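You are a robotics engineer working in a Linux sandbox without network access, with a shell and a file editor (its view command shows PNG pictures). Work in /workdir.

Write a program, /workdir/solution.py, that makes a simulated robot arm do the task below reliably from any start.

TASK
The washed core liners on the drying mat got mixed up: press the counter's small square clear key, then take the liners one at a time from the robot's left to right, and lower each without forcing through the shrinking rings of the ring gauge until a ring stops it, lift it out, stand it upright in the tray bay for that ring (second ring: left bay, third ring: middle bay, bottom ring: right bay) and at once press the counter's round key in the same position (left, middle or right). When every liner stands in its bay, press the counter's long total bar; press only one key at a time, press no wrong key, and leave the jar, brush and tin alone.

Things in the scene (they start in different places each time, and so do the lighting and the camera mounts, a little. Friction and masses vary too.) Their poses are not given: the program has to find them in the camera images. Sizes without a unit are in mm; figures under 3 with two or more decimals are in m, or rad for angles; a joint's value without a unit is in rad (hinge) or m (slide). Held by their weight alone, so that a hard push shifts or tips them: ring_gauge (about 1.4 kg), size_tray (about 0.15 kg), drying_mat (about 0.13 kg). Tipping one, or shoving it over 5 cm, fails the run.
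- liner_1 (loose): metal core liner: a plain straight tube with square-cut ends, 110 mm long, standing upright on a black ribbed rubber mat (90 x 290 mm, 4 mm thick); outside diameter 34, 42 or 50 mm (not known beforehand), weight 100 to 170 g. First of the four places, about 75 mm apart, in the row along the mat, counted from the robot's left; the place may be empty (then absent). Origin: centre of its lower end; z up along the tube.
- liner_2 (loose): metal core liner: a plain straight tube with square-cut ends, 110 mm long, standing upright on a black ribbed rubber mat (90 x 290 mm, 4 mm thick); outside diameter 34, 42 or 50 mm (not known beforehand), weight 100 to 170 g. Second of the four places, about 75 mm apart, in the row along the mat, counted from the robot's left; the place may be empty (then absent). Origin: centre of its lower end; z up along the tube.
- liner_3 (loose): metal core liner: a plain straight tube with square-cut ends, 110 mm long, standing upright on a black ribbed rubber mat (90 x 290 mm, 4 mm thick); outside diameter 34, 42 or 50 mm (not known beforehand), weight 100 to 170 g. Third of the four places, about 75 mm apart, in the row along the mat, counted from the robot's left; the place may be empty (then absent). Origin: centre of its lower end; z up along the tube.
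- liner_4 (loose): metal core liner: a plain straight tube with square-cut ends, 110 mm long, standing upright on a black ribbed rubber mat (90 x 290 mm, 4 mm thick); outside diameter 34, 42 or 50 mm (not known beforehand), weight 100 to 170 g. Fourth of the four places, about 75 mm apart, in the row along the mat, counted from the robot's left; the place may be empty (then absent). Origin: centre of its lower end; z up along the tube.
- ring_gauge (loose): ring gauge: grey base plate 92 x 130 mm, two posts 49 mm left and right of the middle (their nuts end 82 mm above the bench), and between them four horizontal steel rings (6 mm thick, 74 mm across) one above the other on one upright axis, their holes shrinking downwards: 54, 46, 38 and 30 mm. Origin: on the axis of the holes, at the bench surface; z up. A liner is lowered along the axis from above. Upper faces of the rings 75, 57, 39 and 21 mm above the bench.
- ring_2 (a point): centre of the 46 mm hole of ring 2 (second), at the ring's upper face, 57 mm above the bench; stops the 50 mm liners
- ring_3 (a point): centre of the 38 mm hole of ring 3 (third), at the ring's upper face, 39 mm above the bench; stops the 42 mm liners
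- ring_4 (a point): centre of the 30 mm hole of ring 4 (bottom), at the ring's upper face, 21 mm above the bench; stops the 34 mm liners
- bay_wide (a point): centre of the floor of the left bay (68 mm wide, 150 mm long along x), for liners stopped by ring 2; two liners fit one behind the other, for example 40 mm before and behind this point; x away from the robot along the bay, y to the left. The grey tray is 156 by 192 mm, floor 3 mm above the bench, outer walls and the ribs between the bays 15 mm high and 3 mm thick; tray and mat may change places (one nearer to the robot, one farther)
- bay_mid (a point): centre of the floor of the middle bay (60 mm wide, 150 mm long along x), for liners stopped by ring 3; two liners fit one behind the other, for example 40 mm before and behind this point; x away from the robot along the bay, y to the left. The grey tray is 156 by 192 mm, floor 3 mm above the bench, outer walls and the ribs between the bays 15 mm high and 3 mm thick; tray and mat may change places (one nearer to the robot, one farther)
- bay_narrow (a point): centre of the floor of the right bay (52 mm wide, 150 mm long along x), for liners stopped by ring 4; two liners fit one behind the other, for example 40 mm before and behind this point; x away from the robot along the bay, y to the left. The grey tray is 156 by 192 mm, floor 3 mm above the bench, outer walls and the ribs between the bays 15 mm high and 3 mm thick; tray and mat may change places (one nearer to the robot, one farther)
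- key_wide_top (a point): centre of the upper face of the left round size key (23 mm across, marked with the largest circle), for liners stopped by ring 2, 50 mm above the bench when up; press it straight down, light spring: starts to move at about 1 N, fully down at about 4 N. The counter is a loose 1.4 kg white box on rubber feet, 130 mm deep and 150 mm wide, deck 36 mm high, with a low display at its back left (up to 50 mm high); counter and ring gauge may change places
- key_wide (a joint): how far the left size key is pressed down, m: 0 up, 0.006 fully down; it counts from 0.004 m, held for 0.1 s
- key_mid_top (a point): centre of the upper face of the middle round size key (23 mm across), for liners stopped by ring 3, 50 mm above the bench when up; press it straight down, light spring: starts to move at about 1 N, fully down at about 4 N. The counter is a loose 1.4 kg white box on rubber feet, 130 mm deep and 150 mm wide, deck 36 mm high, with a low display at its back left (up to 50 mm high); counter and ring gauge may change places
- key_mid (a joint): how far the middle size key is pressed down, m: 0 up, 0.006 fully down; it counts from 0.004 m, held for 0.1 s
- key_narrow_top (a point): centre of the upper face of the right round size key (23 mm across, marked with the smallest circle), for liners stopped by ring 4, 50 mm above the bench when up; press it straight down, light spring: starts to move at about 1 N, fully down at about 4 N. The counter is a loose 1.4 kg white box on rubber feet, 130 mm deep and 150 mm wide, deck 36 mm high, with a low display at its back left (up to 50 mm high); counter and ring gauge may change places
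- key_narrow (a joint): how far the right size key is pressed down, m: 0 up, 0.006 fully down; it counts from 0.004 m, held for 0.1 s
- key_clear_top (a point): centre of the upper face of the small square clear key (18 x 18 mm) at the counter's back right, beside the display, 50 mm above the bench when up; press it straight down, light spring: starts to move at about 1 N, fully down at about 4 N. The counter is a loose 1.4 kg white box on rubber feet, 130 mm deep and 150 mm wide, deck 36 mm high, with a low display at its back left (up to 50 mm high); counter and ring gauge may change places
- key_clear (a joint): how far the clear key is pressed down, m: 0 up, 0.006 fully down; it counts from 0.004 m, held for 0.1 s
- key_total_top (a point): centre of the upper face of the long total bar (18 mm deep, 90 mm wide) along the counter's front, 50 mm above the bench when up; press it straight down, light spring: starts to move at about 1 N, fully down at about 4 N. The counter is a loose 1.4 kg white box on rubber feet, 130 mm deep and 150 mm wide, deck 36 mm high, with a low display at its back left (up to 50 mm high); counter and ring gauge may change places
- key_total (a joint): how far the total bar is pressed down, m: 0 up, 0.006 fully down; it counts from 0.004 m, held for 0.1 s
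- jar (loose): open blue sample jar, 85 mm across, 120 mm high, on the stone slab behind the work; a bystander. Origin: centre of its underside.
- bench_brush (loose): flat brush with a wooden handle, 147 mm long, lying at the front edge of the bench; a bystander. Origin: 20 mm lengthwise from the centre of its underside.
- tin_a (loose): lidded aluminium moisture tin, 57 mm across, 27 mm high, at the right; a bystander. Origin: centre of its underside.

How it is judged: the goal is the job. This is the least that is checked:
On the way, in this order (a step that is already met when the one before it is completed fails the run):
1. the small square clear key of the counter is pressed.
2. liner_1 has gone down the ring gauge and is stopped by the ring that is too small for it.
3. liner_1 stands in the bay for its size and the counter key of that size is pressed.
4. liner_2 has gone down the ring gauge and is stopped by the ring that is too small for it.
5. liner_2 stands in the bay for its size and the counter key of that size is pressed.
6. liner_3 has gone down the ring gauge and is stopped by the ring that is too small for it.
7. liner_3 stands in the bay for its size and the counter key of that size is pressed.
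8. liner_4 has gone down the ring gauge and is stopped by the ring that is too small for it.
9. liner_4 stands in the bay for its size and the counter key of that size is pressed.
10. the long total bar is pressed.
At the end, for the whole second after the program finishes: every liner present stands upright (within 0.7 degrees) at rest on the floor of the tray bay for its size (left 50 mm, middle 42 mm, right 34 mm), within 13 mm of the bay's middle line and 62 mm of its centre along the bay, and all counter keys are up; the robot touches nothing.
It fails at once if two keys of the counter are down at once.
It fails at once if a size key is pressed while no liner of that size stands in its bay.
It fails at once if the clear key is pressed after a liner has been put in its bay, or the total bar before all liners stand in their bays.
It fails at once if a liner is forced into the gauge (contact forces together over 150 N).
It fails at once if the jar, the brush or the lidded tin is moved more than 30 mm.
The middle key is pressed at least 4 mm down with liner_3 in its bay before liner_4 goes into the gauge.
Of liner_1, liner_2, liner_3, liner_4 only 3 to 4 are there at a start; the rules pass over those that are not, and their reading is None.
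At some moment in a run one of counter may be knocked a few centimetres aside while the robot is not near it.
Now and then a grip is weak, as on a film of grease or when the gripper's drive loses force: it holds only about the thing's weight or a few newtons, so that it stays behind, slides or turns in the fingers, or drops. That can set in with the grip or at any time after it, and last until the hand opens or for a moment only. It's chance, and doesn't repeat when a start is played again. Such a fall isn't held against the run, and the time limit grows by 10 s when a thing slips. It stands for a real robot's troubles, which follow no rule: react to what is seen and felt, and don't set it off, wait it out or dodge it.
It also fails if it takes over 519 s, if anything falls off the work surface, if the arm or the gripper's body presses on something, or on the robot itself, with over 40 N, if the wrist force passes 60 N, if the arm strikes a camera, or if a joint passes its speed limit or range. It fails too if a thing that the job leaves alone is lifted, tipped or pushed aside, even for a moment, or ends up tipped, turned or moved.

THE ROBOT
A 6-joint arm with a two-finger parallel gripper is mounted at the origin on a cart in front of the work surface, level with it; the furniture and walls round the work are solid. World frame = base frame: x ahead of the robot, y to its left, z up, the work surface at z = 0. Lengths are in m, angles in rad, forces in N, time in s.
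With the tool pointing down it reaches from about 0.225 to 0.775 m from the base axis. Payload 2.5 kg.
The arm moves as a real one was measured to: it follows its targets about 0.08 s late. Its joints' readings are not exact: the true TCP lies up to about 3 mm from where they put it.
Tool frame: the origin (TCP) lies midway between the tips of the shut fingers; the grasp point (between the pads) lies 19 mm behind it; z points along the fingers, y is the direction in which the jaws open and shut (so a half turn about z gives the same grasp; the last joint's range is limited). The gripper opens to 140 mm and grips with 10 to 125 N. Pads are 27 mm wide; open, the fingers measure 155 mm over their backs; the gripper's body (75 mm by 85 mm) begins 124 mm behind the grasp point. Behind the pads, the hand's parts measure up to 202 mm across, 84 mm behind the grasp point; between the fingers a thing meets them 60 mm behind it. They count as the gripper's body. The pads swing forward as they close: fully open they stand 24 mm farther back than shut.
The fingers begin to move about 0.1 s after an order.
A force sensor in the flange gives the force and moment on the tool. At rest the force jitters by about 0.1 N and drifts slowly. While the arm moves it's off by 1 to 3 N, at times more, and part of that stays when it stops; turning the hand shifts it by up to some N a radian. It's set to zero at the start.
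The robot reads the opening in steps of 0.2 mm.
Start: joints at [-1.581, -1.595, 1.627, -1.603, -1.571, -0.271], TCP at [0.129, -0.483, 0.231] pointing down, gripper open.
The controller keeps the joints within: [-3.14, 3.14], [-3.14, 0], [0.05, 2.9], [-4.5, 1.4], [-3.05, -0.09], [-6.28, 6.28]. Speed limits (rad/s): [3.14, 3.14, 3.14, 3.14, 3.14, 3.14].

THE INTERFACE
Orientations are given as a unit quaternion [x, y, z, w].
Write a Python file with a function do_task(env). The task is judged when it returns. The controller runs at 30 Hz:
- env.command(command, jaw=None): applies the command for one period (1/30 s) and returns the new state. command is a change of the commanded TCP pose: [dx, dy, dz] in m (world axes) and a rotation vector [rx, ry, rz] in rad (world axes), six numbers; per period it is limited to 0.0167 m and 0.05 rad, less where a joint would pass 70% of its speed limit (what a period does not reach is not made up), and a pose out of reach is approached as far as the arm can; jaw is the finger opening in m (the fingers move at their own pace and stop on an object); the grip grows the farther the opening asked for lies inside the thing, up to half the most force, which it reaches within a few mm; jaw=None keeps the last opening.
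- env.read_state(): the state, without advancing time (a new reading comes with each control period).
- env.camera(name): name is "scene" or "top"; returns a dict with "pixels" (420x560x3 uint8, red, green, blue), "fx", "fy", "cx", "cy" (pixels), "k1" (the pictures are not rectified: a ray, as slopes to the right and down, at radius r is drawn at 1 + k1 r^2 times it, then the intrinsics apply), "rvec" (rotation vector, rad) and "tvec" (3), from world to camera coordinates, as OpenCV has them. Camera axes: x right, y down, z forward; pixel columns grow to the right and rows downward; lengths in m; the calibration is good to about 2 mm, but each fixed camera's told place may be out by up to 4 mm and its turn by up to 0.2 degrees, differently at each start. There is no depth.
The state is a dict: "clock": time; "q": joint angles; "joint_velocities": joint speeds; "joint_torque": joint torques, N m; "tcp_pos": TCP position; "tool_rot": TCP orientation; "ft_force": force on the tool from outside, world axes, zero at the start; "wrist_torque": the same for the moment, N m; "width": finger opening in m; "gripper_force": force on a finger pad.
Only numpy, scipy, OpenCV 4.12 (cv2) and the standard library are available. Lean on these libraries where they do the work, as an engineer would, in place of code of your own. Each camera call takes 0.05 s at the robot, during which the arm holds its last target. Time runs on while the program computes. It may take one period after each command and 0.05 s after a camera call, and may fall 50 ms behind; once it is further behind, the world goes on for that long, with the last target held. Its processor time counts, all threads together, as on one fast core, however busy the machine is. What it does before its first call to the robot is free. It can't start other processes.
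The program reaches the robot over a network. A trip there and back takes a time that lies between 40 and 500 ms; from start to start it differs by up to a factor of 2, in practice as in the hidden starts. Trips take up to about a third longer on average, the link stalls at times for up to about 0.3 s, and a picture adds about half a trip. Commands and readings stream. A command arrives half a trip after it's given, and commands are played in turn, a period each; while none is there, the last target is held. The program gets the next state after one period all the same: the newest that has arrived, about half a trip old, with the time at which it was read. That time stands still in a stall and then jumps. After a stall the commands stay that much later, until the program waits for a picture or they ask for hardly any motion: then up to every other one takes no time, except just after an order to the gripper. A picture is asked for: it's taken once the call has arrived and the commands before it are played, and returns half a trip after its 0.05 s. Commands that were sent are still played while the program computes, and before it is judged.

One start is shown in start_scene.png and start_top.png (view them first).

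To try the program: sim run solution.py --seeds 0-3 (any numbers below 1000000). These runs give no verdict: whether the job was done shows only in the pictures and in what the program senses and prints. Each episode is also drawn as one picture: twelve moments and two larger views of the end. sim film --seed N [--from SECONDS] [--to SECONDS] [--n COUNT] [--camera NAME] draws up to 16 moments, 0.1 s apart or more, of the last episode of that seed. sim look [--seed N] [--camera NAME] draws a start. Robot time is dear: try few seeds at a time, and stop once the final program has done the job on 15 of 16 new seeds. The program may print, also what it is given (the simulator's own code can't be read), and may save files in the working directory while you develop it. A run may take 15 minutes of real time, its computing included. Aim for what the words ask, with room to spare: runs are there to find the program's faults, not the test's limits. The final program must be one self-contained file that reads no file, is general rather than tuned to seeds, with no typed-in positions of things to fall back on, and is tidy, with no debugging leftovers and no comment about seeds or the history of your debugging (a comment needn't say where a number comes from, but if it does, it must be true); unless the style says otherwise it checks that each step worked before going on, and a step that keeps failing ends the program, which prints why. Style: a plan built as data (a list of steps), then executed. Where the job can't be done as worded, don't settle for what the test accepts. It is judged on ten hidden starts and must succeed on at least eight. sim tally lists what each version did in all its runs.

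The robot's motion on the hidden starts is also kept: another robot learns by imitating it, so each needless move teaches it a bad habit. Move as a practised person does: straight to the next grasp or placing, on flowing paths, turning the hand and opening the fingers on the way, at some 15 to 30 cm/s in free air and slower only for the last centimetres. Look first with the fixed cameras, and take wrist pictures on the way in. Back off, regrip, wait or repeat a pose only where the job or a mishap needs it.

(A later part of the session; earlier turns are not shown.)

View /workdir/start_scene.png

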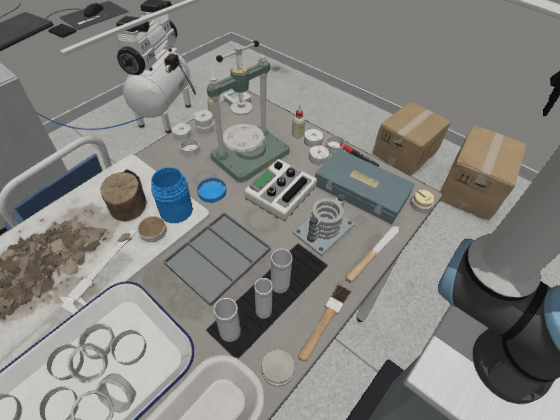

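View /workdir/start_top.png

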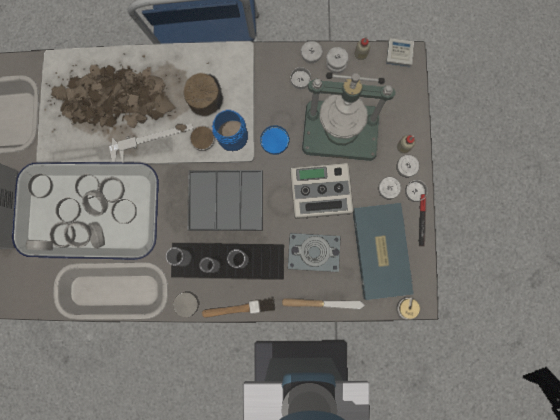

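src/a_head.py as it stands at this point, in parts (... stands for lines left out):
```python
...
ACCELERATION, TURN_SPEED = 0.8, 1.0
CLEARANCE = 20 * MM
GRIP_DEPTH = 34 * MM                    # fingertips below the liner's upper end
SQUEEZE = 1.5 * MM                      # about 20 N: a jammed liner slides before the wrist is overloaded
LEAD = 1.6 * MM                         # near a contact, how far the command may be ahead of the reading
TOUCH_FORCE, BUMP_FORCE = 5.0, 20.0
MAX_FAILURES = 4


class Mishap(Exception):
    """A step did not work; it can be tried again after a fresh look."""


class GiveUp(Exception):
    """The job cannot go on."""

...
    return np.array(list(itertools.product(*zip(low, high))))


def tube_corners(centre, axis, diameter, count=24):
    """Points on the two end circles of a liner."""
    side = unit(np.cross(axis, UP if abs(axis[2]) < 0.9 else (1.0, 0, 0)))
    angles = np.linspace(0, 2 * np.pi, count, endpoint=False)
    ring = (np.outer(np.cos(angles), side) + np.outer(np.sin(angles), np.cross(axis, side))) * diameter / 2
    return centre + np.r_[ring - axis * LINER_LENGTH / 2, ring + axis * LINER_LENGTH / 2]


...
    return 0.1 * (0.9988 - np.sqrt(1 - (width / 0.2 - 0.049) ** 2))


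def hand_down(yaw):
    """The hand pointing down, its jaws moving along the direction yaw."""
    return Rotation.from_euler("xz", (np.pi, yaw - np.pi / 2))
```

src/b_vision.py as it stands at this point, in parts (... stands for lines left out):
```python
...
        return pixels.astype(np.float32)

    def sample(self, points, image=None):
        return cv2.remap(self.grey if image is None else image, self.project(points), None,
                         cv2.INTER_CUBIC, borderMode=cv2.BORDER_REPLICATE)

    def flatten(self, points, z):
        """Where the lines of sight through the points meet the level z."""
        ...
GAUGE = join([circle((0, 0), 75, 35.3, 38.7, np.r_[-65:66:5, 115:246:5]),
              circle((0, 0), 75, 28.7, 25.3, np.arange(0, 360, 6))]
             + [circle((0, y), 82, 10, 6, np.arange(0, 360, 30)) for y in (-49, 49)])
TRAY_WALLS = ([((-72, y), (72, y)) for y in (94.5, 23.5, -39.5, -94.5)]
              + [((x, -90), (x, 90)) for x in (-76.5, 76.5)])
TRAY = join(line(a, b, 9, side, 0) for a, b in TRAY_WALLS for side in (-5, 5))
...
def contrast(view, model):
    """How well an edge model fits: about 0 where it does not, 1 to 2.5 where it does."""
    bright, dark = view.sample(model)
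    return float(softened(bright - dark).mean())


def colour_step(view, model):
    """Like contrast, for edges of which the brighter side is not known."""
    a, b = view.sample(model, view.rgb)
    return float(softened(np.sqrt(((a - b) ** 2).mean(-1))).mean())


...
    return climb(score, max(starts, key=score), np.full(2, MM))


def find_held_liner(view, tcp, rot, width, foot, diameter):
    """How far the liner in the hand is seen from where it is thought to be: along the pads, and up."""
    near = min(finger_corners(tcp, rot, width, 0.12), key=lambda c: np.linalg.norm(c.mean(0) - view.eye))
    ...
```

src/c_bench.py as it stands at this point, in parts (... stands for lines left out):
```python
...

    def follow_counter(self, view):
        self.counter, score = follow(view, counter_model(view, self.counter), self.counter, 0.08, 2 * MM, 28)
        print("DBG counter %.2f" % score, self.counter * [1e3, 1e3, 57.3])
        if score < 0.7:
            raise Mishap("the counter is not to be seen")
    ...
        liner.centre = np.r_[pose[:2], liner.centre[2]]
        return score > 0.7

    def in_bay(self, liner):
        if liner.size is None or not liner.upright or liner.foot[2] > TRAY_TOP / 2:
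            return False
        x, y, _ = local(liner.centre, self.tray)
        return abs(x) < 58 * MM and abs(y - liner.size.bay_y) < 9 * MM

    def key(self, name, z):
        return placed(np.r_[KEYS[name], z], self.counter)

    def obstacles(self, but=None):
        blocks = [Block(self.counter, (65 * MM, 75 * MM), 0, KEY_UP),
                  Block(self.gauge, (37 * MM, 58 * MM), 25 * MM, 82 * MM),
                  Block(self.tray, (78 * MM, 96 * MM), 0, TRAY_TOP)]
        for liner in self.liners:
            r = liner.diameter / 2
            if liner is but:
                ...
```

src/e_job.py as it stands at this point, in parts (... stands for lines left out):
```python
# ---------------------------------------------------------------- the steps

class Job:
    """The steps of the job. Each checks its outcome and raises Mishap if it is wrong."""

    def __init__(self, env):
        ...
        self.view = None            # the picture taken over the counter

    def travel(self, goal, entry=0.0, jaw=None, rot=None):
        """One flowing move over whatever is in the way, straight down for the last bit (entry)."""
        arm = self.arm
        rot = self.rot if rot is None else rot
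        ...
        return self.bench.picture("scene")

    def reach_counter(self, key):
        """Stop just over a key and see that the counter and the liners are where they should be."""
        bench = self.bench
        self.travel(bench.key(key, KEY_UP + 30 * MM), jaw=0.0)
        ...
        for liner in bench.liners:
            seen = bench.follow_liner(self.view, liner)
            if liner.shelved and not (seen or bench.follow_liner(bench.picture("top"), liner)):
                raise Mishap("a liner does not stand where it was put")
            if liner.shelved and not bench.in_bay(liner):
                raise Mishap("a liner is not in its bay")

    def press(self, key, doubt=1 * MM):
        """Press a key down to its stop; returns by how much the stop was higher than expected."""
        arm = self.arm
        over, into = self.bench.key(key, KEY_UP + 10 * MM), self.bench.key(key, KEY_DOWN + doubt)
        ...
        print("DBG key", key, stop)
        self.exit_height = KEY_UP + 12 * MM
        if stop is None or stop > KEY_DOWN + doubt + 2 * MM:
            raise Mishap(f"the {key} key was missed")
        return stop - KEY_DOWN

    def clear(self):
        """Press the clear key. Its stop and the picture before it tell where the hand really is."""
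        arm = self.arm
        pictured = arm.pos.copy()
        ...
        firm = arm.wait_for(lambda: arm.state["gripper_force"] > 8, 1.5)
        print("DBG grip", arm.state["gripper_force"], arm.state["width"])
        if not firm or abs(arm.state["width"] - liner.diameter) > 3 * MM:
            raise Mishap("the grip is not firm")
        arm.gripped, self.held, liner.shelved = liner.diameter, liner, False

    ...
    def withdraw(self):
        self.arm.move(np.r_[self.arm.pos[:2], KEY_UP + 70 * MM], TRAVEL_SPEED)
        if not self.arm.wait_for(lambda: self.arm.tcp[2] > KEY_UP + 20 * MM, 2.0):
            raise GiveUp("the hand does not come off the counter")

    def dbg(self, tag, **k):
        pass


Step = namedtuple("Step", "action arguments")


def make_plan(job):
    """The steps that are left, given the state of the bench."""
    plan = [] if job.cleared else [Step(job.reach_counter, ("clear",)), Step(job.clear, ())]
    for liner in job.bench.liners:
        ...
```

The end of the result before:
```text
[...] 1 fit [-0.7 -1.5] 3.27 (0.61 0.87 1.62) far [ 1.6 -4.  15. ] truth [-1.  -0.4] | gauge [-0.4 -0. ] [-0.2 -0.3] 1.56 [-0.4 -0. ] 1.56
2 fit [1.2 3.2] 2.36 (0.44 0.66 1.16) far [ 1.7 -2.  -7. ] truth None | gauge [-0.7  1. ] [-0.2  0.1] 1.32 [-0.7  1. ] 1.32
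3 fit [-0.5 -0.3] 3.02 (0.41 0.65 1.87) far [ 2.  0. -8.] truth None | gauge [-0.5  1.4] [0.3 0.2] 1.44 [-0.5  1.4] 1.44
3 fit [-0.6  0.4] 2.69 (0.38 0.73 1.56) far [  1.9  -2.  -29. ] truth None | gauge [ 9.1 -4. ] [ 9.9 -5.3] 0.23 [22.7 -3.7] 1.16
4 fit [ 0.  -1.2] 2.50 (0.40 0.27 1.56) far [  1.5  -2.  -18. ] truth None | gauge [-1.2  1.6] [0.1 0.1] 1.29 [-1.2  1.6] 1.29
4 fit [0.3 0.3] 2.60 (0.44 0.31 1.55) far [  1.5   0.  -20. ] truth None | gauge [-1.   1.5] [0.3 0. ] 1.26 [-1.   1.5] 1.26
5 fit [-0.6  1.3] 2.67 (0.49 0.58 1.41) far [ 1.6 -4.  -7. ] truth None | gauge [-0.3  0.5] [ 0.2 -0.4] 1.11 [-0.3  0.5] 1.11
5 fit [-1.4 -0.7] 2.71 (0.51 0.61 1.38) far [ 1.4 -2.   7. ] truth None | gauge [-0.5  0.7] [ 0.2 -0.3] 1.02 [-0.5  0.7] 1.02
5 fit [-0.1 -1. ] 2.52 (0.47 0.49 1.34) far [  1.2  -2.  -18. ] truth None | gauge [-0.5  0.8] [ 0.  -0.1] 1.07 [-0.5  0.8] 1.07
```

```bash
cd /workdir; python3 - <<'E'
import re
def sub(f,a,b):
    s=open(f).read(); assert a in s,(f,a); open(f,'w').write(s.replace(a,b))
A,B,C,D='src/a_head.py','src/b_vision.py','src/c_bench.py','src/d_arm.py'
sub(A,'''SQUEEZE = 1.5 * MM                      # about 20 N: a jammed liner slides before the wrist is overloaded
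''','''SQUEEZE = 1.1 * MM                      # about 12 N: a jammed liner slides before the wrist is overloaded
FIRM_SQUEEZE = 3 * MM                   # for turning a fallen liner upright
SAG = 0.0045                            # the hand hangs this much lower than its reading per m of reach
''')
sub(A,'MAX_FAILURES = 4\n','''LOOKOUT = np.array([0.40, -0.27, 0.24])  # here the arm hides nothing from the cameras
MAX_FAILURES = 4
''')
sub(A,'''class GiveUp(''','''class Jam(Mishap):
    """A mishap after which the liner in the hand rests on something."""


class GiveUp(''')
sub(A,'''def tube_corners(centre, axis, diameter, count=24):
    """Points on the two end circles of a liner."""
    side = unit(np.cross(axis, UP if abs(axis[2]) < 0.9 else (1.0, 0, 0)))
    angles = np.linspace(0, 2 * np.pi, count, endpoint=False)
    ring = (np.outer(np.cos(angles), side) + np.outer(np.sin(angles), np.cross(axis, side))) * diameter / 2
''','''def spokes(axis, towards, degrees):
    """Unit vectors square to an axis, at angles counted from a direction."""
    side, angles = unit(np.cross(axis, towards)), np.radians(degrees)
    return np.outer(np.cos(angles), np.cross(side, axis)) + np.outer(np.sin(angles), side)


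def tube_corners(centre, axis, diameter):
    """Points on the two end circles of a liner."""
    ring = spokes(axis, UP if abs(axis[2]) < 0.9 else (1.0, 0, 0), np.arange(0, 360, 15)) * diameter / 2
''')
sub(A,'''def hand_down(yaw):''','''def size_of(diameter):
    return min(SIZES, key=lambda size: abs(size.diameter - diameter))


def hand_down(yaw):''')
sub(B,'''        return cv2.remap(self.grey if image is None else image, self.project(points), None,
                         cv2.INTER_CUBIC, borderMode=cv2.BORDER_REPLICATE)
''','''        image = self.grey if image is None else image
        pixels = self.project(points).reshape(-1, points.shape[-2], 2)
        values = cv2.remap(image, pixels, None, cv2.INTER_CUBIC, borderMode=cv2.BORDER_REPLICATE)
        return values.reshape(points.shape[:-1] + image.shape[2:])
''')
sub(B,'''TRAY_WALLS = (''','''GAUGE_BOLTS = join([circle((x, y), 8.5, 7, 3, np.arange(0, 360, 15)) for x, y in ((36, 55), (-36, 55), (-36, -55))]
                   + [circle((0, y), 79, 10.5, 6, np.arange(0, 360, 7.5)) for y in (-49, 49)])
TRAY_WALLS = (''')
sub(B,'return float(softened(bright - dark).mean())','return softened(bright - dark).mean(-1)')
sub(B,'return float(softened(np.sqrt(((a - b) ** 2).mean(-1))).mean())','return softened(np.sqrt(((a - b) ** 2).mean(-1))).mean(-1)')
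s=open(B).read(); s=s[:s.index('def find_held_liner')]+'''def tube_models(view, centre, axis, diameter):
    """Edge models of a liner in any pose: the two grooves near its ends, and its silhouette."""
    ring = centre + spokes(axis, view.eye - centre, np.arange(-66, 67, 6)) * diameter / 2
    grooves = join(np.stack([ring + axis * (at + side) * MM, ring + axis * at * MM])
                   for at in (-43, 43) for side in (-4, 4))
    return grooves, view.outline(tube_corners(centre, axis, diameter))


def find_held_liner(view, tcp, rot, width, foot, diameter, slipped):
    """How the liner in the hand is seen to differ from what is thought: shift (x, y, z), tilt, fit.

    One picture tells height from distance only poorly, so the liner is taken to have kept its
    place in the fingers unless a slip was felt or fits clearly better.
    """
    near = min(finger_corners(tcp, rot, width, 0.12), key=lambda c: np.linalg.norm(c.mean(0) - view.eye))
    rim = rim_model(diameter, LINER_LENGTH) + foot
    rim = rim[:, (rim[0] - foot)[:, :2] @ unit((view.eye - foot)[:2]) > diameter / 4]
    models = [view.beside(m, near) for m in (rim, *tube_models(view, foot + UP * LINER_LENGTH / 2, UP, diameter))]
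    along_pads, along_jaws = rot.apply(np.eye(3)[:2])
    basis = np.array([along_jaws, along_pads, UP])
    swings = [np.cross(along_jaws, m - tcp - UP * GRIP_DEPTH / 2) for m in models]

    def score(u):
        u = np.atleast_2d(u)
        shift, tilt = (u[:, :3] @ basis)[:, None], u[:, 3, None, None]
        rim, grooves, outline = (m[:, None] + shift + tilt * swing[:, None] for m, swing in zip(models, swings))
        prior = 0.02 * (u[:, 0] / MM) ** 2 + 0.01 * (u[:, 1] / MM) ** 2
        return 0.5 * contrast(view, rim) + 2 * contrast(view, grooves) + colour_step(view, outline) - prior

    def fit(free, *ranges):
        trials = np.array(list(itertools.product(*ranges))) * (MM, MM, MM, np.radians(1))
        steps = np.array([MM, MM, MM, 0.01]) * free
        return climb(lambda u: score(u)[0], trials[score(trials).argmax()], steps)

    kept = fit((1, 1, 0, 0), (-1, 0, 1), range(-5, 6), (0,), (0,))
    slid = fit((1, 1, 1, 0), (0,), (-3, 0, 3), range(-30, 21, 2), (0,))
    swung = fit((1, 1, 1, 1), (0,), (0,), range(-30, 21, 3), range(-15, 16, 3))
    print("DBG held", *["%s %.2f" % (u * [1e3, 1e3, 1e3, 57.3], s) for u, s in (kept, slid, swung)], slipped)
    u, fit = best_of([kept, (slid[0], slid[1] - (0 if slipped else 0.15)), (swung[0], swung[1] - 0.3)])
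    return u[:3] @ basis, u[3], fit


def find_standing(views, diameter, taken):
    """The centre and fit of the best standing liner that is not at one of the taken places."""
    top, level = views[0], MAT_TOP + LINER_LENGTH
    model = rim_model(diameter, 0)
    fits = [(np.zeros(3), 0.0)]
    for pose in search(top, rim_model(diameter, level), WORK_AREA, count=12):
        tops = [top.flatten(np.r_[pose[:2], level], z) for z in np.arange(0.108, 0.19, 0.002)]
        start = max(tops, key=lambda p: contrast(views[1], model + p))
        if all(np.linalg.norm(start[:2] - p[:2]) > 25 * MM for p in taken):
            point, _ = climb(lambda p: sum(contrast(view, model + p) for view in views), start, np.full(3, MM))
            fits.append((point - UP * LINER_LENGTH / 2, min(contrast(view, model + point) for view in views)))
    return best_of(fits)


def changes(view, before, known):
    """For each pixel, 0 to 1: has something as light as a liner come here, other than the known bodies?"""
    gain = np.median(view.grey / (before.grey + 1))
    difference = np.sqrt((cv2.GaussianBlur(view.rgb - before.rgb * gain, (0, 0), 0.7) ** 2).mean(-1))
    change = np.clip((difference - 2) / 6, 0, 1) * np.clip((view.grey - 45) / 15, 0, 1)
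    for corners in known:
        cv2.fillConvexPoly(change, cv2.convexHull(view.project(corners)).round().astype(np.int32), 0)
    return change.astype(np.float32)


def find_lying(views, change_maps, diameter):
    """The centre, axis and fit of the best lying liner, sought where the pictures have changed."""
    step, r = 3 * MM, diameter / 2
    grid = level_grid(WORK_AREA, r + 6 * MM, step)
    change = sum(view.sample(grid, image) for view, image in zip(views, change_maps)) / 2
    cells = level_grid(around((0, 0), 25.5 * step), 0, step) + (step / 2, step / 2, 0)
    yaws, maps = np.radians(np.arange(0, 180, 10)), []
    for yaw in yaws:
        outside = (np.abs(turned(cells, -yaw)[..., :2]) - (LINER_LENGTH / 2, r)).max(-1)
        inner, border = outside < 0, (outside > 3 * MM) & (outside < 12 * MM)
        maps.append(cv2.filter2D(change, -1, inner / inner.sum() - 0.6 * border / border.sum()))
    maps = np.array(maps)
    peaks = np.argwhere(maps == ndimage.maximum_filter(maps, (3, 7, 7), mode="wrap"))
    peaks = peaks[np.argsort(-maps[tuple(peaks.T)])[:6]]
    core = np.outer(np.linspace(-45, 45, 10) * MM, (1, 0, 0))[:, None] + np.outer((-0.6, 0, 0.6), (0, r, 0))

    def fit(centre, yaw, shifts, heights, turns):
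        models = [[local(m, np.r_[centre[:2], yaw]) - UP * centre[2]
                   for m in tube_models(view, centre, turned((1, 0, 0), yaw), diameter)] for view in views]

        def score(u):
            u = np.atleast_2d(u)
            axes = Rotation.from_euler("yz", u[:, :2:-1]).as_matrix().transpose(0, 2, 1)
            total = 0
            for view, image, (grooves, outline) in zip(views, change_maps, models):
                total += (2 * contrast(view, grooves[:, None] @ axes + u[:, None, :3])
                          + colour_step(view, outline[:, None] @ axes + u[:, None, :3])
                          + view.sample(core.reshape(-1, 3) @ axes + u[:, None, :3], image).mean(-1))
            return total / 2

        trials = np.array([np.r_[views[0].flatten(centre + (dx, dy, 0), z), yaw + turn, 0]
                           for dx, dy, z, turn in itertools.product(shifts, shifts, heights, turns)])
        return climb(lambda u: score(u)[0], trials[score(trials).argmax()], np.r_[[2 * MM] * 3, 0.03, 0.06])

    u, _ = best_of(fit(grid[i, j], yaws[k], np.arange(-9, 10, 3) * MM, r + np.array([1, 5, 10, 15]) * MM,
                       (-0.08, 0, 0.08)) for k, i, j in peaks)
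    axis = Rotation.from_euler("yz", u[:2:-1]).apply((1, 0, 0))
    return u[:3], axis, _


'''
open(B,'w').write(s)

sub(C,'''    def in_bay(self''','''    def follow_gauge(self, view, hidden_by):
        model = local(view.beside(placed(join([GAUGE, GAUGE_BOLTS]), self.gauge), hidden_by), self.gauge)
        print("DBG gauge", (refine([view], model, self.gauge)[0] - self.gauge) * [1e3, 1e3, 57.3])
        self.gauge, score = follow(view, model, self.gauge, 0.05, 2 * MM, 20)
        print("DBG gauge %.2f" % score, self.gauge * [1e3, 1e3, 57.3])
        if score < 0.55:
            raise Mishap("the gauge is not to be seen")

    def take_stock(self):
        """With the arm out of the way: find everything anew, fallen liners too."""
        views = top, scene = [self.picture(name) for name in self.errors]
        self.follow_counter(top)
        self.tray, _ = follow(top, TRAY, self.tray, 0.04, 2 * MM)
        self.mat, _ = follow(top, MAT, self.mat, 0.04, 2 * MM)
        self.gauge, _ = follow(top, GAUGE, self.gauge, 0.05, 2 * MM, 20)
        found = [liner for liner in self.liners
                 if liner.upright and self.follow_liner(top, liner) and self.follow_liner(scene, liner)]
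        for liner in self.liners:
            if liner in found:
                continue
            centre, fit = find_standing(views, liner.diameter, [other.centre for other in found])
            print("DBG standing", centre * 1e3, fit)
            if fit > 0.7:
                liner.stand_at(np.r_[centre[:2], self.floor_under(centre - UP * LINER_LENGTH / 2, liner)])
            else:
                known = [tube_corners(other.centre, other.axis, other.diameter + 4 * MM) for other in found]
                maps = [changes(view, before, known) for view, before in zip(views, self.first)]
                centre, axis, fit = find_lying(views, maps, liner.diameter)
                print("DBG lying", centre * 1e3, axis, fit)
                if fit < 2.0:
                    raise Mishap("a liner is nowhere to be seen")
                liner.centre, liner.axis = centre, axis
            found.append(liner)
        for liner in self.liners:
            liner.shelved = self.in_bay(liner)

    def in_gauge(self, point):
        return np.linalg.norm(point[:2] - self.gauge[:2]) < 15 * MM

    def floor_under(self, foot, liner):
        """The height of what a liner stands on, if that is near the height its foot was seen at."""
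        floor = 0.0
        if self.in_gauge(foot):
            floor = size_of(liner.diameter).ring_top
        elif (np.abs(local(foot, self.tray)[:2]) < (78 * MM, 96 * MM)).all():
            floor = TRAY_FLOOR
        elif (np.abs(local(foot, self.mat)[:2]) < (45 * MM, 145 * MM)).all():
            floor = MAT_TOP
        return floor if abs(foot[2] - floor) < 3 * MM else foot[2]

    def in_bay(self''')
sub(C,'''                  Block(self.tray, (78 * MM, 96 * MM), 0, TRAY_TOP)]
''','''                  Block(self.tray, (78 * MM, 96 * MM), 0, TRAY_FLOOR),
                  Block(self.mat, (45 * MM, 145 * MM), 0, MAT_TOP),
                  Block(np.zeros(3), (1, 1), 0, 0)]
        for a, b in np.array(TRAY_WALLS) * MM:
            pose = np.r_[placed((a + b) / 2, self.tray), self.tray[2]]
            blocks.append(Block(pose, np.abs(b - a) / 2 + 1.5 * MM, 0, TRAY_TOP))
''')
s=open(D).read(); s=s[:s.index('class Arm:')]+'''class Arm:
    """Streams poses to the robot. Positions are as the cameras see them, not as the joints read."""

    def __init__(self, env):
        self.env = env
        self.state = env.read_state()
        self.offset = np.zeros(3)
        self.pos = self.tcp         # pos, rot and jaw are the commanded values
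        self.rot = Rotation.from_quat(self.state["tool_rot"])
        self.jaw = self.state["width"]
        self.stride = np.zeros(3)
        self.grip = 0.0             # the greatest pad force of the present grip; 0 with empty fingers
        self.slipped = False        # whether that force has fallen off since
        self.lifts = deque([0.0], maxlen=15)

    @staticmethod
    def sag(pos):
        return UP * SAG * (np.hypot(*pos[:2]) - 0.37)

    @property
    def tcp(self):
        """The latest reading of the position."""
        return self.state["tcp_pos"] + self.offset - self.sag(self.state["tcp_pos"])

    def recalibrate(self, shift):
        self.offset = self.offset + shift
        self.pos = self.pos + shift

    def step(self, pos=None, rot=None):
        """One control period, with a watch on the grip."""
        pos = self.pos if pos is None else pos
        rot = self.rot if rot is None else rot
        self.stride = pos - self.pos
        command = np.r_[self.stride + self.sag(pos) - self.sag(self.pos), (rot * self.rot.inv()).as_rotvec()]
        self.state = self.env.command(command, self.jaw)
        self.pos, self.rot = pos, rot
        self.lifts.append(self.state["ft_force"][2])
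        if self.grip:
            force = self.state["gripper_force"]
            self.grip = max(self.grip, force)
            self.slipped |= force < 0.7 * self.grip
            if force < 0.2 and self.state["width"] < self.jaw + 0.3 * MM:
                self.grip = 0.0
                raise Mishap("the liner has left the fingers")

    def hold(self, seconds):
        for _ in range(round(seconds / PERIOD)):
            self.step()

    def wait_for(self, condition, seconds):
        for _ in range(round(seconds / PERIOD)):
            if condition():
                return True
            self.step()
        return False

    def halt(self):
        """Brake, wait for the readings to catch up and go on from where the arm is."""
        stride = self.stride
        for share in (0.8, 0.6, 0.4, 0.2):
            self.step(self.pos + share * stride)
        if not self.wait_for(lambda: np.linalg.norm(self.tcp - self.pos) < MM, 2.0):
            self.pos, self.rot = self.tcp, Rotation.from_quat(self.state["tool_rot"])

    def run(self, legs, rot=None, jaw=None, free=(-np.inf, -np.inf)):
        """Follow legs (points, top speed).

        The fingers move and the hand turns on the way, from when it has risen to the first
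        of the free heights until it sinks below the second.
        """
        path = timed([(self.pos[None], legs[0][1])] + legs)
        first = np.argmax(path[:, 2] >= free[0])
        last = max(first, len(path) - 1 - np.argmax(path[::-1, 2] >= free[1]))
        start = self.rot
        turn = np.zeros(3) if rot is None else (rot * start.inv()).as_rotvec()
        ticks = int(np.linalg.norm(turn) * np.pi / 2 / TURN_SPEED / PERIOD)
        if ticks > last - first:
            stretch = np.linspace(first, last, ticks + 1)
            slowed = np.stack([np.interp(stretch, np.arange(len(path)), p) for p in path.T], axis=1)
            path, last = np.r_[path[:first], slowed, path[last + 1:]], first + ticks
        leaving = True              # the readings may still show the last contact
        for i, pos in enumerate(path):
            if jaw is not None and i >= first:
                self.jaw = jaw
            share = (1 - np.cos(np.pi * np.clip((i - first) / max(last - first, 1), 0, 1))) / 2
            self.step(pos, Rotation.from_rotvec(turn * share) * start)
            leaving = leaving and np.linalg.norm(self.tcp - path[0]) < 3 * MM
            if np.linalg.norm(self.state["ft_force"]) > BUMP_FORCE and not leaving:
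                for back in np.linspace(self.pos, self.tcp, int(np.linalg.norm(self.tcp - self.pos) / 0.01) + 2):
                    self.step(back)
                self.step()
                raise Jam("the hand met something unexpected")

    def move(self, goal, speed):
        self.run([(goal[None], speed)])

    def feel_down(self, highest, lowest, force=TOUCH_FORCE):
        """Creep down to a contact expected between two heights; its height, or None.

        Readings are up to half a second old and the arm is stiff, so the force is kept
        small by never commanding more than LEAD past a height known to be free.
        """
        zero = np.median(self.lifts)
        for _ in range(round(15 / PERIOD)):
            z = self.tcp[2]
            if self.state["ft_force"][2] - zero > force:
                self.step(np.r_[self.pos[:2], max(min(z + 0.2 * MM, self.pos[2] + 5 * MM), self.pos[2])])
                self.step()
                return z
            if z < lowest:
                return None
            room = self.pos[2] - (min(z, highest) - LEAD)
            self.step(self.pos - UP * np.clip(room / 5, 0, ENTRY_SPEED * PERIOD))
        raise Jam("the hand does not get down")


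'''
open(D,'w').write(s)
E
cat > src/e_job.py <<'E'
# ---------------------------------------------------------------- the steps

def leaning(jaws, back):
    """The hand with its jaws moving along one direction and its wrist lying in another."""
    return Rotation.from_matrix(np.c_[np.cross(back, jaws), jaws, -back])


class Job:
    """The steps of the job. Each checks its outcome and raises Mishap if it is wrong."""

    def __init__(self, env):
        self.bench = Bench(env)
        self.arm = Arm(env)
        self.rot = hand_down(self.bench.mat[2])
        self.cleared = self.totalled = False
        self.held = None            # the liner in the hand
        self.hang = None            # from the TCP to its foot
        self.exit_height = None     # the hand has to rise straight to this height before it goes on
        self.view = None            # the picture taken over the counter

    # Moves that the steps share.

    def travel(self, goal, entry=0.0, jaw=None, rot=None):
        """One flowing move over whatever is in the way, straight down for the last bit (entry)."""
        arm = self.arm
        rot = self.rot if rot is None else rot
        a = np.r_[arm.pos[:2], max(arm.pos[2], self.exit_height or 0)]
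        b = goal + UP * entry
        spheres = hand_spheres(arm.jaw if jaw is None else jaw)
        if self.held:
            tube = tube_corners(self.hang + UP * LINER_LENGTH / 2, UP, self.held.diameter)[::2]
            spheres = np.r_[spheres, np.c_[rot.inv().apply(tube), np.zeros(len(tube))]]
        lowest = max(a[2] + (15 * MM if self.exit_height else 0), b[2] + 15 * MM)
        path = clear_arch(a, b, rot, spheres, self.bench.obstacles(but=self.held), lowest)
        self.exit_height = None
        arm.run([(a[None], NEAR_SPEED), (path, TRAVEL_SPEED), (np.array([b, goal]), NEAR_SPEED)],
                rot, jaw, free=(a[2] - MM, b[2]))

    def look(self):
        self.arm.hold(0.1)
        return self.bench.picture("scene")

    def room(self, tcp, rot, width, but):
        """The least distance of the hand from anything but one liner."""
        return gaps(tcp, rot, hand_spheres(width), self.bench.obstacles(but)).min()

    def close_on(self, liner, squeeze):
        """Grip a liner and check that the fingers meet it, at the opening they should."""
        arm = self.arm
        arm.jaw = liner.diameter - squeeze
        arm.hold(0.3)
        arm.wait_for(lambda: arm.state["width"] > liner.diameter + 3 * MM, 0.0)
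        firm = arm.wait_for(lambda: arm.state["gripper_force"] > 6
                            and abs(arm.state["width"] - liner.diameter) < 2.5 * MM, 1.5)
        print("DBG grip", arm.state["gripper_force"], arm.state["width"])
        self.held, liner.shelved = liner, False
        if not firm:
            raise Jam("the grip is not firm")
        arm.grip, arm.slipped = arm.state["gripper_force"], False

    def let_go(self):
        arm = self.arm
        arm.grip, arm.jaw = 0.0, self.held.diameter + 14 * MM
        self.held, self.exit_height = None, arm.pos[2] + GRIP_DEPTH + 10 * MM
        arm.hold(0.3)

    def set_down(self, foot, doubt=MM, entry=TRAY_TOP + 15 * MM, rot=None):
        """Stand the held liner at a place, by touch, and let go. A later picture checks it."""
        goal = foot - self.hang
        self.travel(goal + UP * doubt, entry, rot=rot)
        z = self.arm.feel_down(goal[2] + doubt, goal[2] - doubt - 3 * MM)
        print("DBG floor", z and (z - goal[2]) * 1e3, self.arm.slipped)
        self.held.stand_at(foot)
        self.let_go()

    # The counter.

    def reach_counter(self, key):
        """Stop just over a key and see that the counter and the liners are where they should be."""
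        bench = self.bench
        self.travel(bench.key(key, KEY_UP + 30 * MM), jaw=0.0)
        self.view = self.look()
        bench.follow_counter(self.view)
        for liner in bench.liners:
            seen = bench.follow_liner(self.view, liner)
            if liner.shelved and not (seen or bench.follow_liner(bench.picture("top"), liner)):
                raise Mishap("a liner does not stand where it was put")
            if liner.shelved and not bench.in_bay(liner):
                raise Mishap("a liner is not in its bay")

    def press(self, key, doubt=MM):
        """Press a key down to its stop; returns by how much the stop was higher than expected."""
        arm = self.arm
        over, into = self.bench.key(key, KEY_UP + 10 * MM), self.bench.key(key, KEY_DOWN + doubt)
        way = over[None]
        if np.linalg.norm(over[:2] - arm.pos[:2]) > 12 * MM:
            rise = np.r_[arm.pos[:2], max(arm.pos[2], over[2])]
            way = arch(rise, over, max(rise[2], over[2] + 12 * MM), 0.5)
        arm.run([(way, NEAR_SPEED), (np.array([over, into]), ENTRY_SPEED)])
        stop = arm.feel_down(into[2], KEY_DOWN - doubt - 2 * MM, force=7.0)
        print("DBG key", key, stop)
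        self.exit_height = KEY_UP + 12 * MM
        if stop is None or stop > KEY_DOWN + doubt + 2 * MM:
            raise Mishap(f"the {key} key was missed")
        return stop - KEY_DOWN

    def press_clear(self):
        """Press the clear key. Its stop and the picture before it tell where the hand really is."""
        arm = self.arm
        pictured = arm.pos
        lift = -self.press("clear", doubt=2 * MM)
        self.cleared = True
        shift, fit = find_fingertips(self.view, pictured + UP * lift, arm.rot, 0.0, 9 * MM)
        print("DBG calib", shift * 1e3, lift * 1e3, fit)
        arm.recalibrate(np.r_[shift if fit > 0.9 else (0, 0), lift])

    def press_size(self, liner):
        self.press(liner.size.key)
        liner.counted = True

    def press_total(self):
        self.press("total")
        self.totalled = True

    def withdraw(self):
        arm = self.arm
        arm.move(np.r_[arm.pos[:2], max(arm.pos[2], KEY_UP + 70 * MM)], TRAVEL_SPEED)
        if not arm.wait_for(lambda: arm.tcp[2] > KEY_UP + 20 * MM, 2.0):
            raise Mishap("the hand does not come off the counter")

    # The liners.

    def pick(self, liner):
        """Take a standing liner by its upper end, with the jaws across the row if there is room."""
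        arm = self.arm
        goal, width = np.r_[liner.centre[:2], liner.top - GRIP_DEPTH], liner.diameter + 22 * MM
        rots = [hand_down(self.bench.mat[2] + yaw) for yaw in np.radians([0, 30, -30, 60, -60, 90])]
        rot = max(rots, key=lambda rot: min(self.room(goal, rot, width, liner), 4 * MM))
        self.travel(goal, GRIP_DEPTH + 8 * MM, width, rot)
        self.close_on(liner, SQUEEZE)
        self.hang = liner.foot - arm.pos
        clear = GAUGE_TOP + 12 * MM if self.bench.in_gauge(liner.foot) else liner.foot[2] + 35 * MM
        self.exit_height = clear - self.hang[2]

    def aim_at_gauge(self, liner):
        """Stop over the gauge and see how it, the fingers and the liner lie. Returns the doubt in height."""
        arm, bench = self.arm, self.bench
        self.travel(np.r_[bench.gauge[:2], GAUGE_TOP + 22 * MM] - self.hang)
        view, width = self.look(), arm.state["width"]
        self.dbg("hover", view=view, pos=arm.pos.copy(), rot=arm.rot, width=width, hang=self.hang.copy(), D=liner.diameter, gauge=bench.gauge.copy(), first=bench.first)
        tube = tube_corners(arm.pos + self.hang + UP * LINER_LENGTH / 2, UP, liner.diameter + 3 * MM)
        bench.follow_gauge(view, hidden_by=tube)
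        shift, fit = find_fingertips(view, arm.pos, arm.rot, width, 5 * MM, tube)
        print("DBG tips", shift * 1e3, fit, arm.state["gripper_force"])
        if fit > 0.9:
            arm.recalibrate(np.r_[shift, 0])
        shift, tilt, fit = find_held_liner(view, arm.pos, arm.rot, width, arm.pos + self.hang, liner.diameter,
                                           arm.slipped)
        if fit < 1.6:
            raise Mishap("the liner is not seen hanging in the fingers")
        self.hang = self.hang + shift
        if abs(tilt) > np.radians(1.5):
            raise Mishap("the liner has turned in the fingers")
        arm.slipped |= abs(shift[2]) > 3 * MM
        return 3 * MM if shift[2] else MM

    def thread(self, ring_top, doubt):
        """Lower the liner through the one ring that it only just passes, trying nearby if it catches."""
        arm = self.arm
        aim, level = self.bench.gauge[:2] - self.hang[:2], ring_top - self.hang[2]
        bearings = np.radians([120, 300, 30, 210, 75, 255, 165, 345])
        for nudge in [(0, 0)] + [turned((r, 0), bearing) for r in (2 * MM, 4 * MM) for bearing in bearings]:
            xy = aim + nudge
            sideways = np.linalg.norm(xy - arm.pos[:2]) > 4 * MM
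            over = np.r_[xy, max(arm.pos[2] - (0 if sideways else 10 * MM), level + doubt + 2 * MM)]
            arm.run([(np.array([over, np.r_[xy, level + doubt]]), ENTRY_SPEED)])
            caught = arm.feel_down(level + doubt, level - doubt - MM)
            print("DBG tight", nudge, caught and (caught - level) * 1e3)
            if caught is None:
                return
            level, doubt = caught, MM
            self.hang[2] = ring_top - level
            arm.move(np.r_[xy, level + 3 * MM], ENTRY_SPEED)
            arm.wait_for(lambda: arm.tcp[2] > level + 1.5 * MM, 1.5)
        raise Mishap("the liner does not pass the ring")

    def gauge(self, liner):
        """Lower the liner into the gauge until a ring stops it. That ring gives its size."""
        arm = self.arm
        expected = size_of(liner.diameter).ring_top
        doubt = self.aim_at_gauge(liner)
        self.thread(expected + RING_PITCH, doubt)
        level = expected - self.hang[2]
        arm.move(np.r_[arm.pos[:2], level + doubt], ENTRY_SPEED)
        stop = arm.feel_down(level + doubt, level - doubt - 4 * MM)
        print("DBG stop", stop and (stop - level) * 1e3, arm.slipped)
        if stop is None:
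            liner.stand_at(np.r_[self.bench.gauge[:2], expected])
            raise Jam("no ring was felt to stop the liner")
        size = min(SIZES, key=lambda size: abs(size.ring_top - stop - self.hang[2]))
        if size.ring_top != expected:
            raise Jam("the ring that stopped the liner does not agree with its width")
        liner.size, self.hang[2] = size, size.ring_top - stop
        liner.stand_at(arm.pos + self.hang)
        self.dbg("probe", job=self)
        if arm.slipped:             # the gauge holds the liner while the grip is renewed
            self.let_go()
            arm.move(np.r_[liner.centre[:2], liner.top - GRIP_DEPTH], ENTRY_SPEED)
            arm.wait_for(lambda: arm.state["width"] > liner.diameter + 5 * MM, 1.5)
            self.close_on(liner, SQUEEZE)
            self.hang = liner.foot - arm.pos
        self.exit_height = GAUGE_TOP + 12 * MM - self.hang[2]

    def shelve(self, liner):
        """Stand the liner in its bay, at the place farthest from the other liners."""
        others = [other for other in self.bench.liners if other is not liner]
        shared = any(other.diameter == liner.diameter for other in others)
        feet = [placed(np.array([x, liner.size.bay_y, TRAY_FLOOR]), self.bench.tray)
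                for x in ((-BAY_SLOT, BAY_SLOT) if shared else (0.0,))]
        self.set_down(max(feet, key=lambda foot: min((np.linalg.norm((foot - other.centre)[:2])
                                                      for other in others), default=0)))
        liner.shelved = True

    # After a mishap.

    def free_places(self, liner):
        """Places on the mat with room for a liner, or else the one with the most room."""
        feet = [placed(np.array([0, y, MAT_TOP]), self.bench.mat) for y in np.arange(-110, 111, 20) * MM]
        body = np.array([[0, 0, TRAY_TOP + liner.diameter, liner.diameter / 2]])
        blocks = [block for block in self.bench.obstacles(but=liner) if block.top > TRAY_TOP]
        room = np.minimum([gaps(foot, Rotation.identity(), body, blocks).min() for foot in feet], 22 * MM)
        return [foot for foot, gap in zip(feet, room) if gap >= room.max()]

    @staticmethod
    def awkwardness(tcp, rot):
        """How far the wrist is out of the range of distances from the base in which the arm works well."""
        reach = np.hypot(*(tcp - rot.apply((0, 0, 0.34)))[:2])
        return max(0.34 - reach, reach - 0.70, 0)

    def slanted_grasp(self, liner, width):
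        """A grasp of a lying liner with the hand leaning towards the end that is to go up."""
        options = []
        for sign, lean, along, depth, half_turn in itertools.product(
                (1, -1), np.radians([45, 30]), (15 * MM, 0, 30 * MM), (10 * MM, 6 * MM, 3 * MM, 0), (1, -1)):
            axis = sign * liner.axis
            jaws = unit(np.cross(UP, axis))
            over = np.cross(axis, jaws)
            rot = leaning(half_turn * jaws, np.sin(lean) * axis + np.cos(lean) * over)
            tcp = liner.centre + along * axis - depth * over
            cost = (40 * max(3 * MM - self.room(tcp, rot, width, liner), 0) + 3 * self.awkwardness(tcp, rot)
                    - 3 * depth + 0.5 * abs(along - 15 * MM) - 0.05 * lean + 0.002 * (rot * self.rot.inv()).magnitude())
            options.append((cost, tcp, rot, axis))
        return min(options, key=lambda option: option[0])[1:]

    def stand_up(self, liner):
        """Take a fallen liner, turn it upright in the air and stand it on the mat."""
        arm = self.arm
        width, height = liner.diameter + 22 * MM, 0.20
        tcp, rot, axis = self.slanted_grasp(liner, width)
        print("DBG slant", tcp * 1e3, rot.apply((0, 0, -1)), self.room(tcp, rot, width, liner), self.awkwardness(tcp, rot))
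        self.travel(tcp + UP * 4 * MM, 0.14 - tcp[2], width, rot)
        if arm.feel_down(tcp[2] + 4 * MM, tcp[2] + MM) is not None:
            arm.move(arm.pos + UP * MM, ENTRY_SPEED)
        self.close_on(liner, FIRM_SQUEEZE)

        to_foot = liner.centre - axis * LINER_LENGTH / 2 - arm.pos
        righting = Rotation.align_vectors(UP, axis)[0]
        options = []
        for foot, yaw in itertools.product(self.free_places(liner), np.radians(np.arange(-180, 180, 20))):
            turn = Rotation.from_euler("z", yaw) * righting
            goal, end = foot - turn.apply(to_foot), turn * rot
            cost = (20 * max(12 * MM - self.room(goal, end, width, liner), 0) + 3 * self.awkwardness(goal, end)
                    + 0.1 * abs(end.apply(UP)[:2] @ unit(goal[:2])) + 0.03 * abs(yaw)
                    + 0.1 * np.linalg.norm(goal - arm.pos))
            options.append((cost, foot, turn))
        _, foot, turn = min(options, key=lambda option: option[0])
        print("DBG upright", _, foot * 1e3, (turn * rot).apply((0, 0, -1)))
        self.hang, self.exit_height = turn.apply(to_foot), height
        self.set_down(foot, 5 * MM, height - (foot - self.hang)[2], turn * rot)
        self.exit_height = liner.top + 25 * MM
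        self.travel(np.r_[foot[:2], liner.top + 45 * MM])
        if not self.bench.follow_liner(self.look(), liner):
            raise Mishap("the liner did not stay standing")

    def recover(self, mishap):
        """Get the hand empty and find out how things stand."""
        arm, bench, liner = self.arm, self.bench, self.held
        arm.halt()
        if liner and arm.grip and not isinstance(mishap, Jam):
            self.exit_height = GAUGE_TOP + 12 * MM - self.hang[2]
            self.set_down(min(self.free_places(liner), key=lambda foot: np.linalg.norm(foot - arm.pos)), 6 * MM)
        elif liner:
            self.let_go()
        self.exit_height = self.exit_height or arm.pos[2] + 30 * MM
        if liner and liner.upright:
            view = self.look()
            if all(other.upright and bench.follow_liner(view, other) for other in bench.liners):
                liner.shelved = bench.in_bay(liner)
                return
        self.travel(LOOKOUT)
        arm.hold(0.1)
        bench.take_stock()

    def dbg(self, tag, **k):
        pass


# ---------------------------------------------------------------- the plan

Step = namedtuple("Step", "action arguments")


def make_plan(job):
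    """The steps that are left, given the state of the bench."""
    liners = job.bench.liners
    plan = [] if job.cleared else [Step(job.reach_counter, ("clear",)), Step(job.press_clear, ())]
    plan += [Step(job.stand_up, (liner,)) for liner in liners if not liner.upright]
    for liner in liners:
        if not liner.shelved:
            plan.append(Step(job.pick, (liner,)))
            if liner.size is None:
                plan.append(Step(job.gauge, (liner,)))
            plan.append(Step(job.shelve, (liner,)))
        if not liner.counted:
            plan += [Step(job.reach_counter, (size_of(liner.diameter).key,)), Step(job.press_size, (liner,))]
    if not job.totalled:
        if not plan or plan[-1].action != job.press_size:
            plan.append(Step(job.reach_counter, ("total",)))
        plan.append(Step(job.press_total, ()))
    return plan + [Step(job.withdraw, ())]


def execute(job):
    """Work through the plan. A mishap is followed by a recovery and a new plan."""
    plan, failures = make_plan(job), Counter()
    while plan:
        step = plan.pop(0)
        try:
            step.action(*step.arguments)
        except Mishap as mishap:
            name = step.action.__name__
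            print(f"{job.arm.state['clock']:.1f} s, {name}: {mishap}")
            failures[name, job.bench.done()] += 1
            if failures[name, job.bench.done()] >= MAX_FAILURES:
                raise GiveUp(f"{name} keeps failing: {mishap}") from mishap
            plan = [Step(job.recover, (mishap,))]
        else:
            if step.action == job.recover:
                plan = make_plan(job)


def do_task(env):
    try:
        job = Job(env)
        execute(job)
    except GiveUp as reason:
        print(f"Stopped: {reason}")
    else:
        print("Done. Liners from left to right:", ", ".join(liner.size.key for liner in job.bench.liners))
E
python3 - <<'E'
s=open('src/c_bench.py').read()
s=s.replace('''    def key(self''','''    def done(self):
        return sum(liner.counted for liner in self.liners)

    def key(self''')
open('src/c_bench.py','w').write(s)
s=open('src/e_job.py').read()
s=s.replace('''        arm.wait_for(lambda: arm.state["width"] > liner.diameter + 3 * MM, 0.0)\n''','')
open('src/e_job.py','w').write(s)
E
cat src/[a-e]_*.py > lib.py; cat > t6.py <<'E'
from hv import *
import time
np.set_printoptions(precision=1,suppress=True,linewidth=200)
DZ=[.29,.23,.07,-.03,1.06,.87,.73,.49,1.0,-.2,-.2,-.14,-.38,.97,.7,.7]
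for h,dz in zip(hovers(range(6)),DZ):
    t=time.process_time()
    r=find_held_liner(h['view'],h['pos'],h['rot'],h['width'],h['pos']+h['hang']+UP*dz*MM,h['D'],False)
    b=Bench.__new__(Bench); b.gauge=h['gauge']; b.follow_gauge(h['view'],tube_corners(h['pos']+h['hang']+UP*.055,UP,h['D']+.003))
    print('      ',r[0]*1e3,h['truth'] is not None and h['truth']*1e3,'%.2f'%(time.process_time()-t))
E
python3 t6.py
cat > droptail.py <<'E'
def _do(env):
    job=Job(env); b=job.bench; arm=job.arm; rng=np.random.default_rng(int(b.gauge[0]*1e6))
    job.reach_counter('clear'); job.press_clear()
    for n,l in enumerate(b.liners):
        if not l.upright or not b.follow_liner(b.picture('scene'),l): continue
        job.pick(l)
        goal=np.r_[b.gauge[:2],.097]-job.hang if n%2==0 else np.r_[b.tray[:2]+[0,.04],.15]
        if n%2: job.travel(np.r_[b.gauge[:2],.097]-job.hang)
        k=[int(rng.integers(15,42))]; arm.grip=0
        def hook(s,jaw):
            k[0]-=1
            return jaw+.004 if k[0]<0 else jaw
        globals()['HOOK']=hook
        job.travel(goal); globals()['HOOK']=lambda s,j:j
        job.let_go(); job.travel(LOOKOUT); arm.hold(.1)
        for _ in range(2): v=[b.picture('top'),b.picture('scene')]; REC['dbg'].append(('drop',[x.__dict__ for x in v],[x.__dict__ for x in b.first],l.diameter,n))
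E
cat lib.py src/z_dev.py droptail.py > dev.py; sim run dev.py --seeds 8-10 | grep -v -e 'DBG liner' -e 'DBG key' -e 'DBG counter'
```

```text
DBG held [ 0.6 -2.   0.   0. ] 2.42 [-0.1 -0.2 -2.1  0. ] 2.49 [-0.1 -0.2 -2.1 -0. ] 2.49 False
DBG gauge [-0.3  0.4  0.6]
DBG gauge 0.86 [482.1 -31.1  -3.7]
       [-0.6  2.   0. ] [-0.4  0. ] 0.32
DBG held [ 0.8 -0.3  0.   0. ] 2.30 [ 0.5  0.3 -0.7  0. ] 2.31 [ 0.6  0.1 -0.6  0.1] 2.31 False
DBG gauge [-0.6  1.2  0.8]
DBG gauge 0.86 [482.1 -31.1  -3.7]
       [-0.8  0.3  0. ] [-0.8  0.4] 0.30
DBG held [ 0.5 -0.   0.   0. ] 2.36 [ 0.3  0.4 -0.5  0. ] 2.36 [ 0.3  0.5 -0.6 -0.1] 2.36 False
DBG gauge [-0.5  0.5  0.7]
DBG gauge 0.83 [482.1 -31.1  -3.7]
       [-0.5  0.   0. ] [-0.2  0.2] 0.28
DBG held [0.6 0.3 0.  0. ] 2.34 [ 0.4  0.6 -0.4  0. ] 2.34 [ 0.5  0.3 -0.1  0.1] 2.34 False
DBG gauge [-0.  -0.4  1.1]
DBG gauge 0.98 [482.1 -31.1  -3.7]
       [-0.6 -0.3  0. ] [-0.   0.1] 0.27
DBG held [-0.1  0.1  0.   0. ] 2.89 [-0.  -0.   0.1  0. ] 2.89 [ 0.  -0.1  0.4 -0.1] 2.88 False
DBG gauge [ 0.1 -0.3  0.4]
DBG gauge 1.54 [480.3 -29.1  -1.2]
       [ 0.1 -0.1 -0. ] [0.3 0.9] 0.33
DBG held [1.1 1.5 0.  0. ] 2.76 [ 0.7  2.1 -0.7  0. ] 2.76 [ 0.9  1.7 -0.3  0.2] 2.77 False
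DBG gauge [ 0.3 -0.3  0.5]
DBG gauge 1.50 [480.3 -29.1  -1.2]
       [-1.1 -1.4  0. ] [-1.2 -0.3] 0.29
DBG held [0.4 2.  0.  0. ] 3.03 [ 0.4  2.  -0.1  0. ] 3.04 [1.1 0.8 1.5 0.3] 3.03 False
DBG gauge [ 0.  -0.4  0.2]
DBG gauge 1.54 [480.3 -29.1  -1.2]
       [-0.5 -2.   0. ] [-0.9 -1.1] 0.33
DBG held [0.6 1.5 0.  0. ] 3.03 [-0.3  2.7 -1.5  0. ] 2.98 [ 0.7  1.2  0.4 -0.1] 3.03 False
DBG gauge [ 0.  -0.6  0.1]
DBG gauge 1.54 [480.3 -29.1  -1.2]
       [-0.6 -1.5  0. ] [-1.  -0.4] 0.28
DBG held [-1.1 -3.2  0.   0. ] 2.14 [-1.4 -2.5 -0.7  0. ] 2.16 [-2.2  0.1 -4.2 -0.8] 2.30 False
DBG gauge [-0.1  0.4  0.2]
DBG gauge 1.31 [472.4 -29.   -0.4]
       [ 1.1  3.2 -0. ] False 0.32
DBG held [0.3 0.3 0.  0. ] 2.83 [ 0.2  0.4 -0.1  0. ] 2.83 [0.2 0.2 0.1 0.3] 2.84 False
DBG gauge [-0.2  0.4 -0.6]
DBG gauge 1.45 [640.9 -37.9  -0.6]
       [-0.3 -0.3  0. ] False 0.24
DBG held [ 0.4 -0.4  0.   0. ] 2.63 [-0.2  0.3 -0.9  0. ] 2.65 [-0.1  0.1 -0.7  0.4] 2.67 False
DBG gauge [ 9.5 -4.6  0.9]
DBG gauge 1.18 [664.  -42.   -1.2]
       [-0.4  0.4  0. ] False 0.27
DBG held [-0.   1.2  0.   0. ] 2.30 [0.1 0.9 0.3 0. ] 2.30 [-0.2  1.   0.1  0.2] 2.31 False
DBG gauge [-0.6  0.7 -0.8]
DBG gauge 1.28 [629.1 -46.8  -3.6]
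       [ 0.1 -1.2 -0. ] False 0.27
DBG held [-0.4 -0.2  0.   0. ] 2.40 [-0.2 -0.3  0.1  0. ] 2.40 [-0.5 -0.4 -0.1  0.6] 2.44 False
DBG gauge [-0.4  0.6 -0.9]
DBG gauge 1.27 [629.1 -46.8  -3.6]
       [ 0.4  0.2 -0. ] False 0.28
DBG held [ 0.5 -1.1  0.   0. ] 2.38 [-0.2  0.3 -1.8  0. ] 2.41 [-0.1  0.2 -1.7 -0.2] 2.42 False
DBG gauge [-0.1 -0.  -0.8]
DBG gauge 1.12 [479.7 -19.1  -0. ]
       [-0.5  1.1  0. ] False 0.21
DBG held [ 2.6 -1.6  0.   0. ] 2.26 [ 1.   1.4 -3.9  0. ] 2.41 [ 1.2  0.9 -3.3  0. ] 2.41 False
DBG gauge [-0.2  0.2 -0.9]
DBG gauge 1.03 [479.7 -19.1  -0. ]
       [-2.5  1.7  0. ] False 0.22
DBG held [0.  0.9 0.  0. ] 2.29 [ 0.6 -0.2  1.4  0. ] 2.28 [ 0.2  0.7  0.4 -0.2] 2.30 False
DBG gauge [-0.1  0.2 -0.9]
DBG gauge 1.09 [479.7 -19.1  -0. ]
       [-0.1 -0.9  0. ] False 0.19
seed 8: stopped at 23.49 s: the force at the wrist passed 60 N (23.49 s, 0.45 s of it while the program computed)
  peaks (forces smoothed over 0.04 s; joint_speed as a share of its limit): {'wrist_N': 61.86, 'joint_speed': 0.26}
  printed:
    DBG calib [ 3.37 -1.08] -0.03912577838186687 1.7017613649368286
    DBG grip 12.09852397441864 0.041339999999999995
    rec/r006.pkl
seed 9: ran (45.78 s, 0.47 s of it while the program computed)
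  peaks (forces smoothed over 0.04 s; joint_speed as a share of its limit): {'wrist_N': 12.83, 'joint_speed': 0.23}
  printed:
    DBG calib [ 2.99 -0.17] 0.010289038693746255 2.4875705242156982
    DBG grip 12.19291627407074 0.033389999999999996
    DBG grip 11.086676716804504 0.041498999999999994
    DBG grip 13.297629654407501 0.049449
    rec/r008.pkl
seed 10: ran (41.33 s, 0.28 s of it while the program computed)
  peaks (forces smoothed over 0.04 s; joint_speed as a share of its limit): {'wrist_N': 13.27, 'joint_speed': 0.23}
  printed:
    DBG calib [2.49 0.71] -0.018475018789806952 1.6790913343429565
    DBG grip 8.86330470442772 0.041498999999999994
    DBG grip 12.306136786937714 0.041339999999999995
    DBG grip 11.806085854768753 0.049449
    rec/r007.pkl
seed 8 drawn, picture: /workdir/pics/film_26_8.png
seed 9 drawn, picture: /workdir/pics/film_26_9.png
seed 10 drawn, picture: /workdir/pics/film_26_10.png
3 run
```

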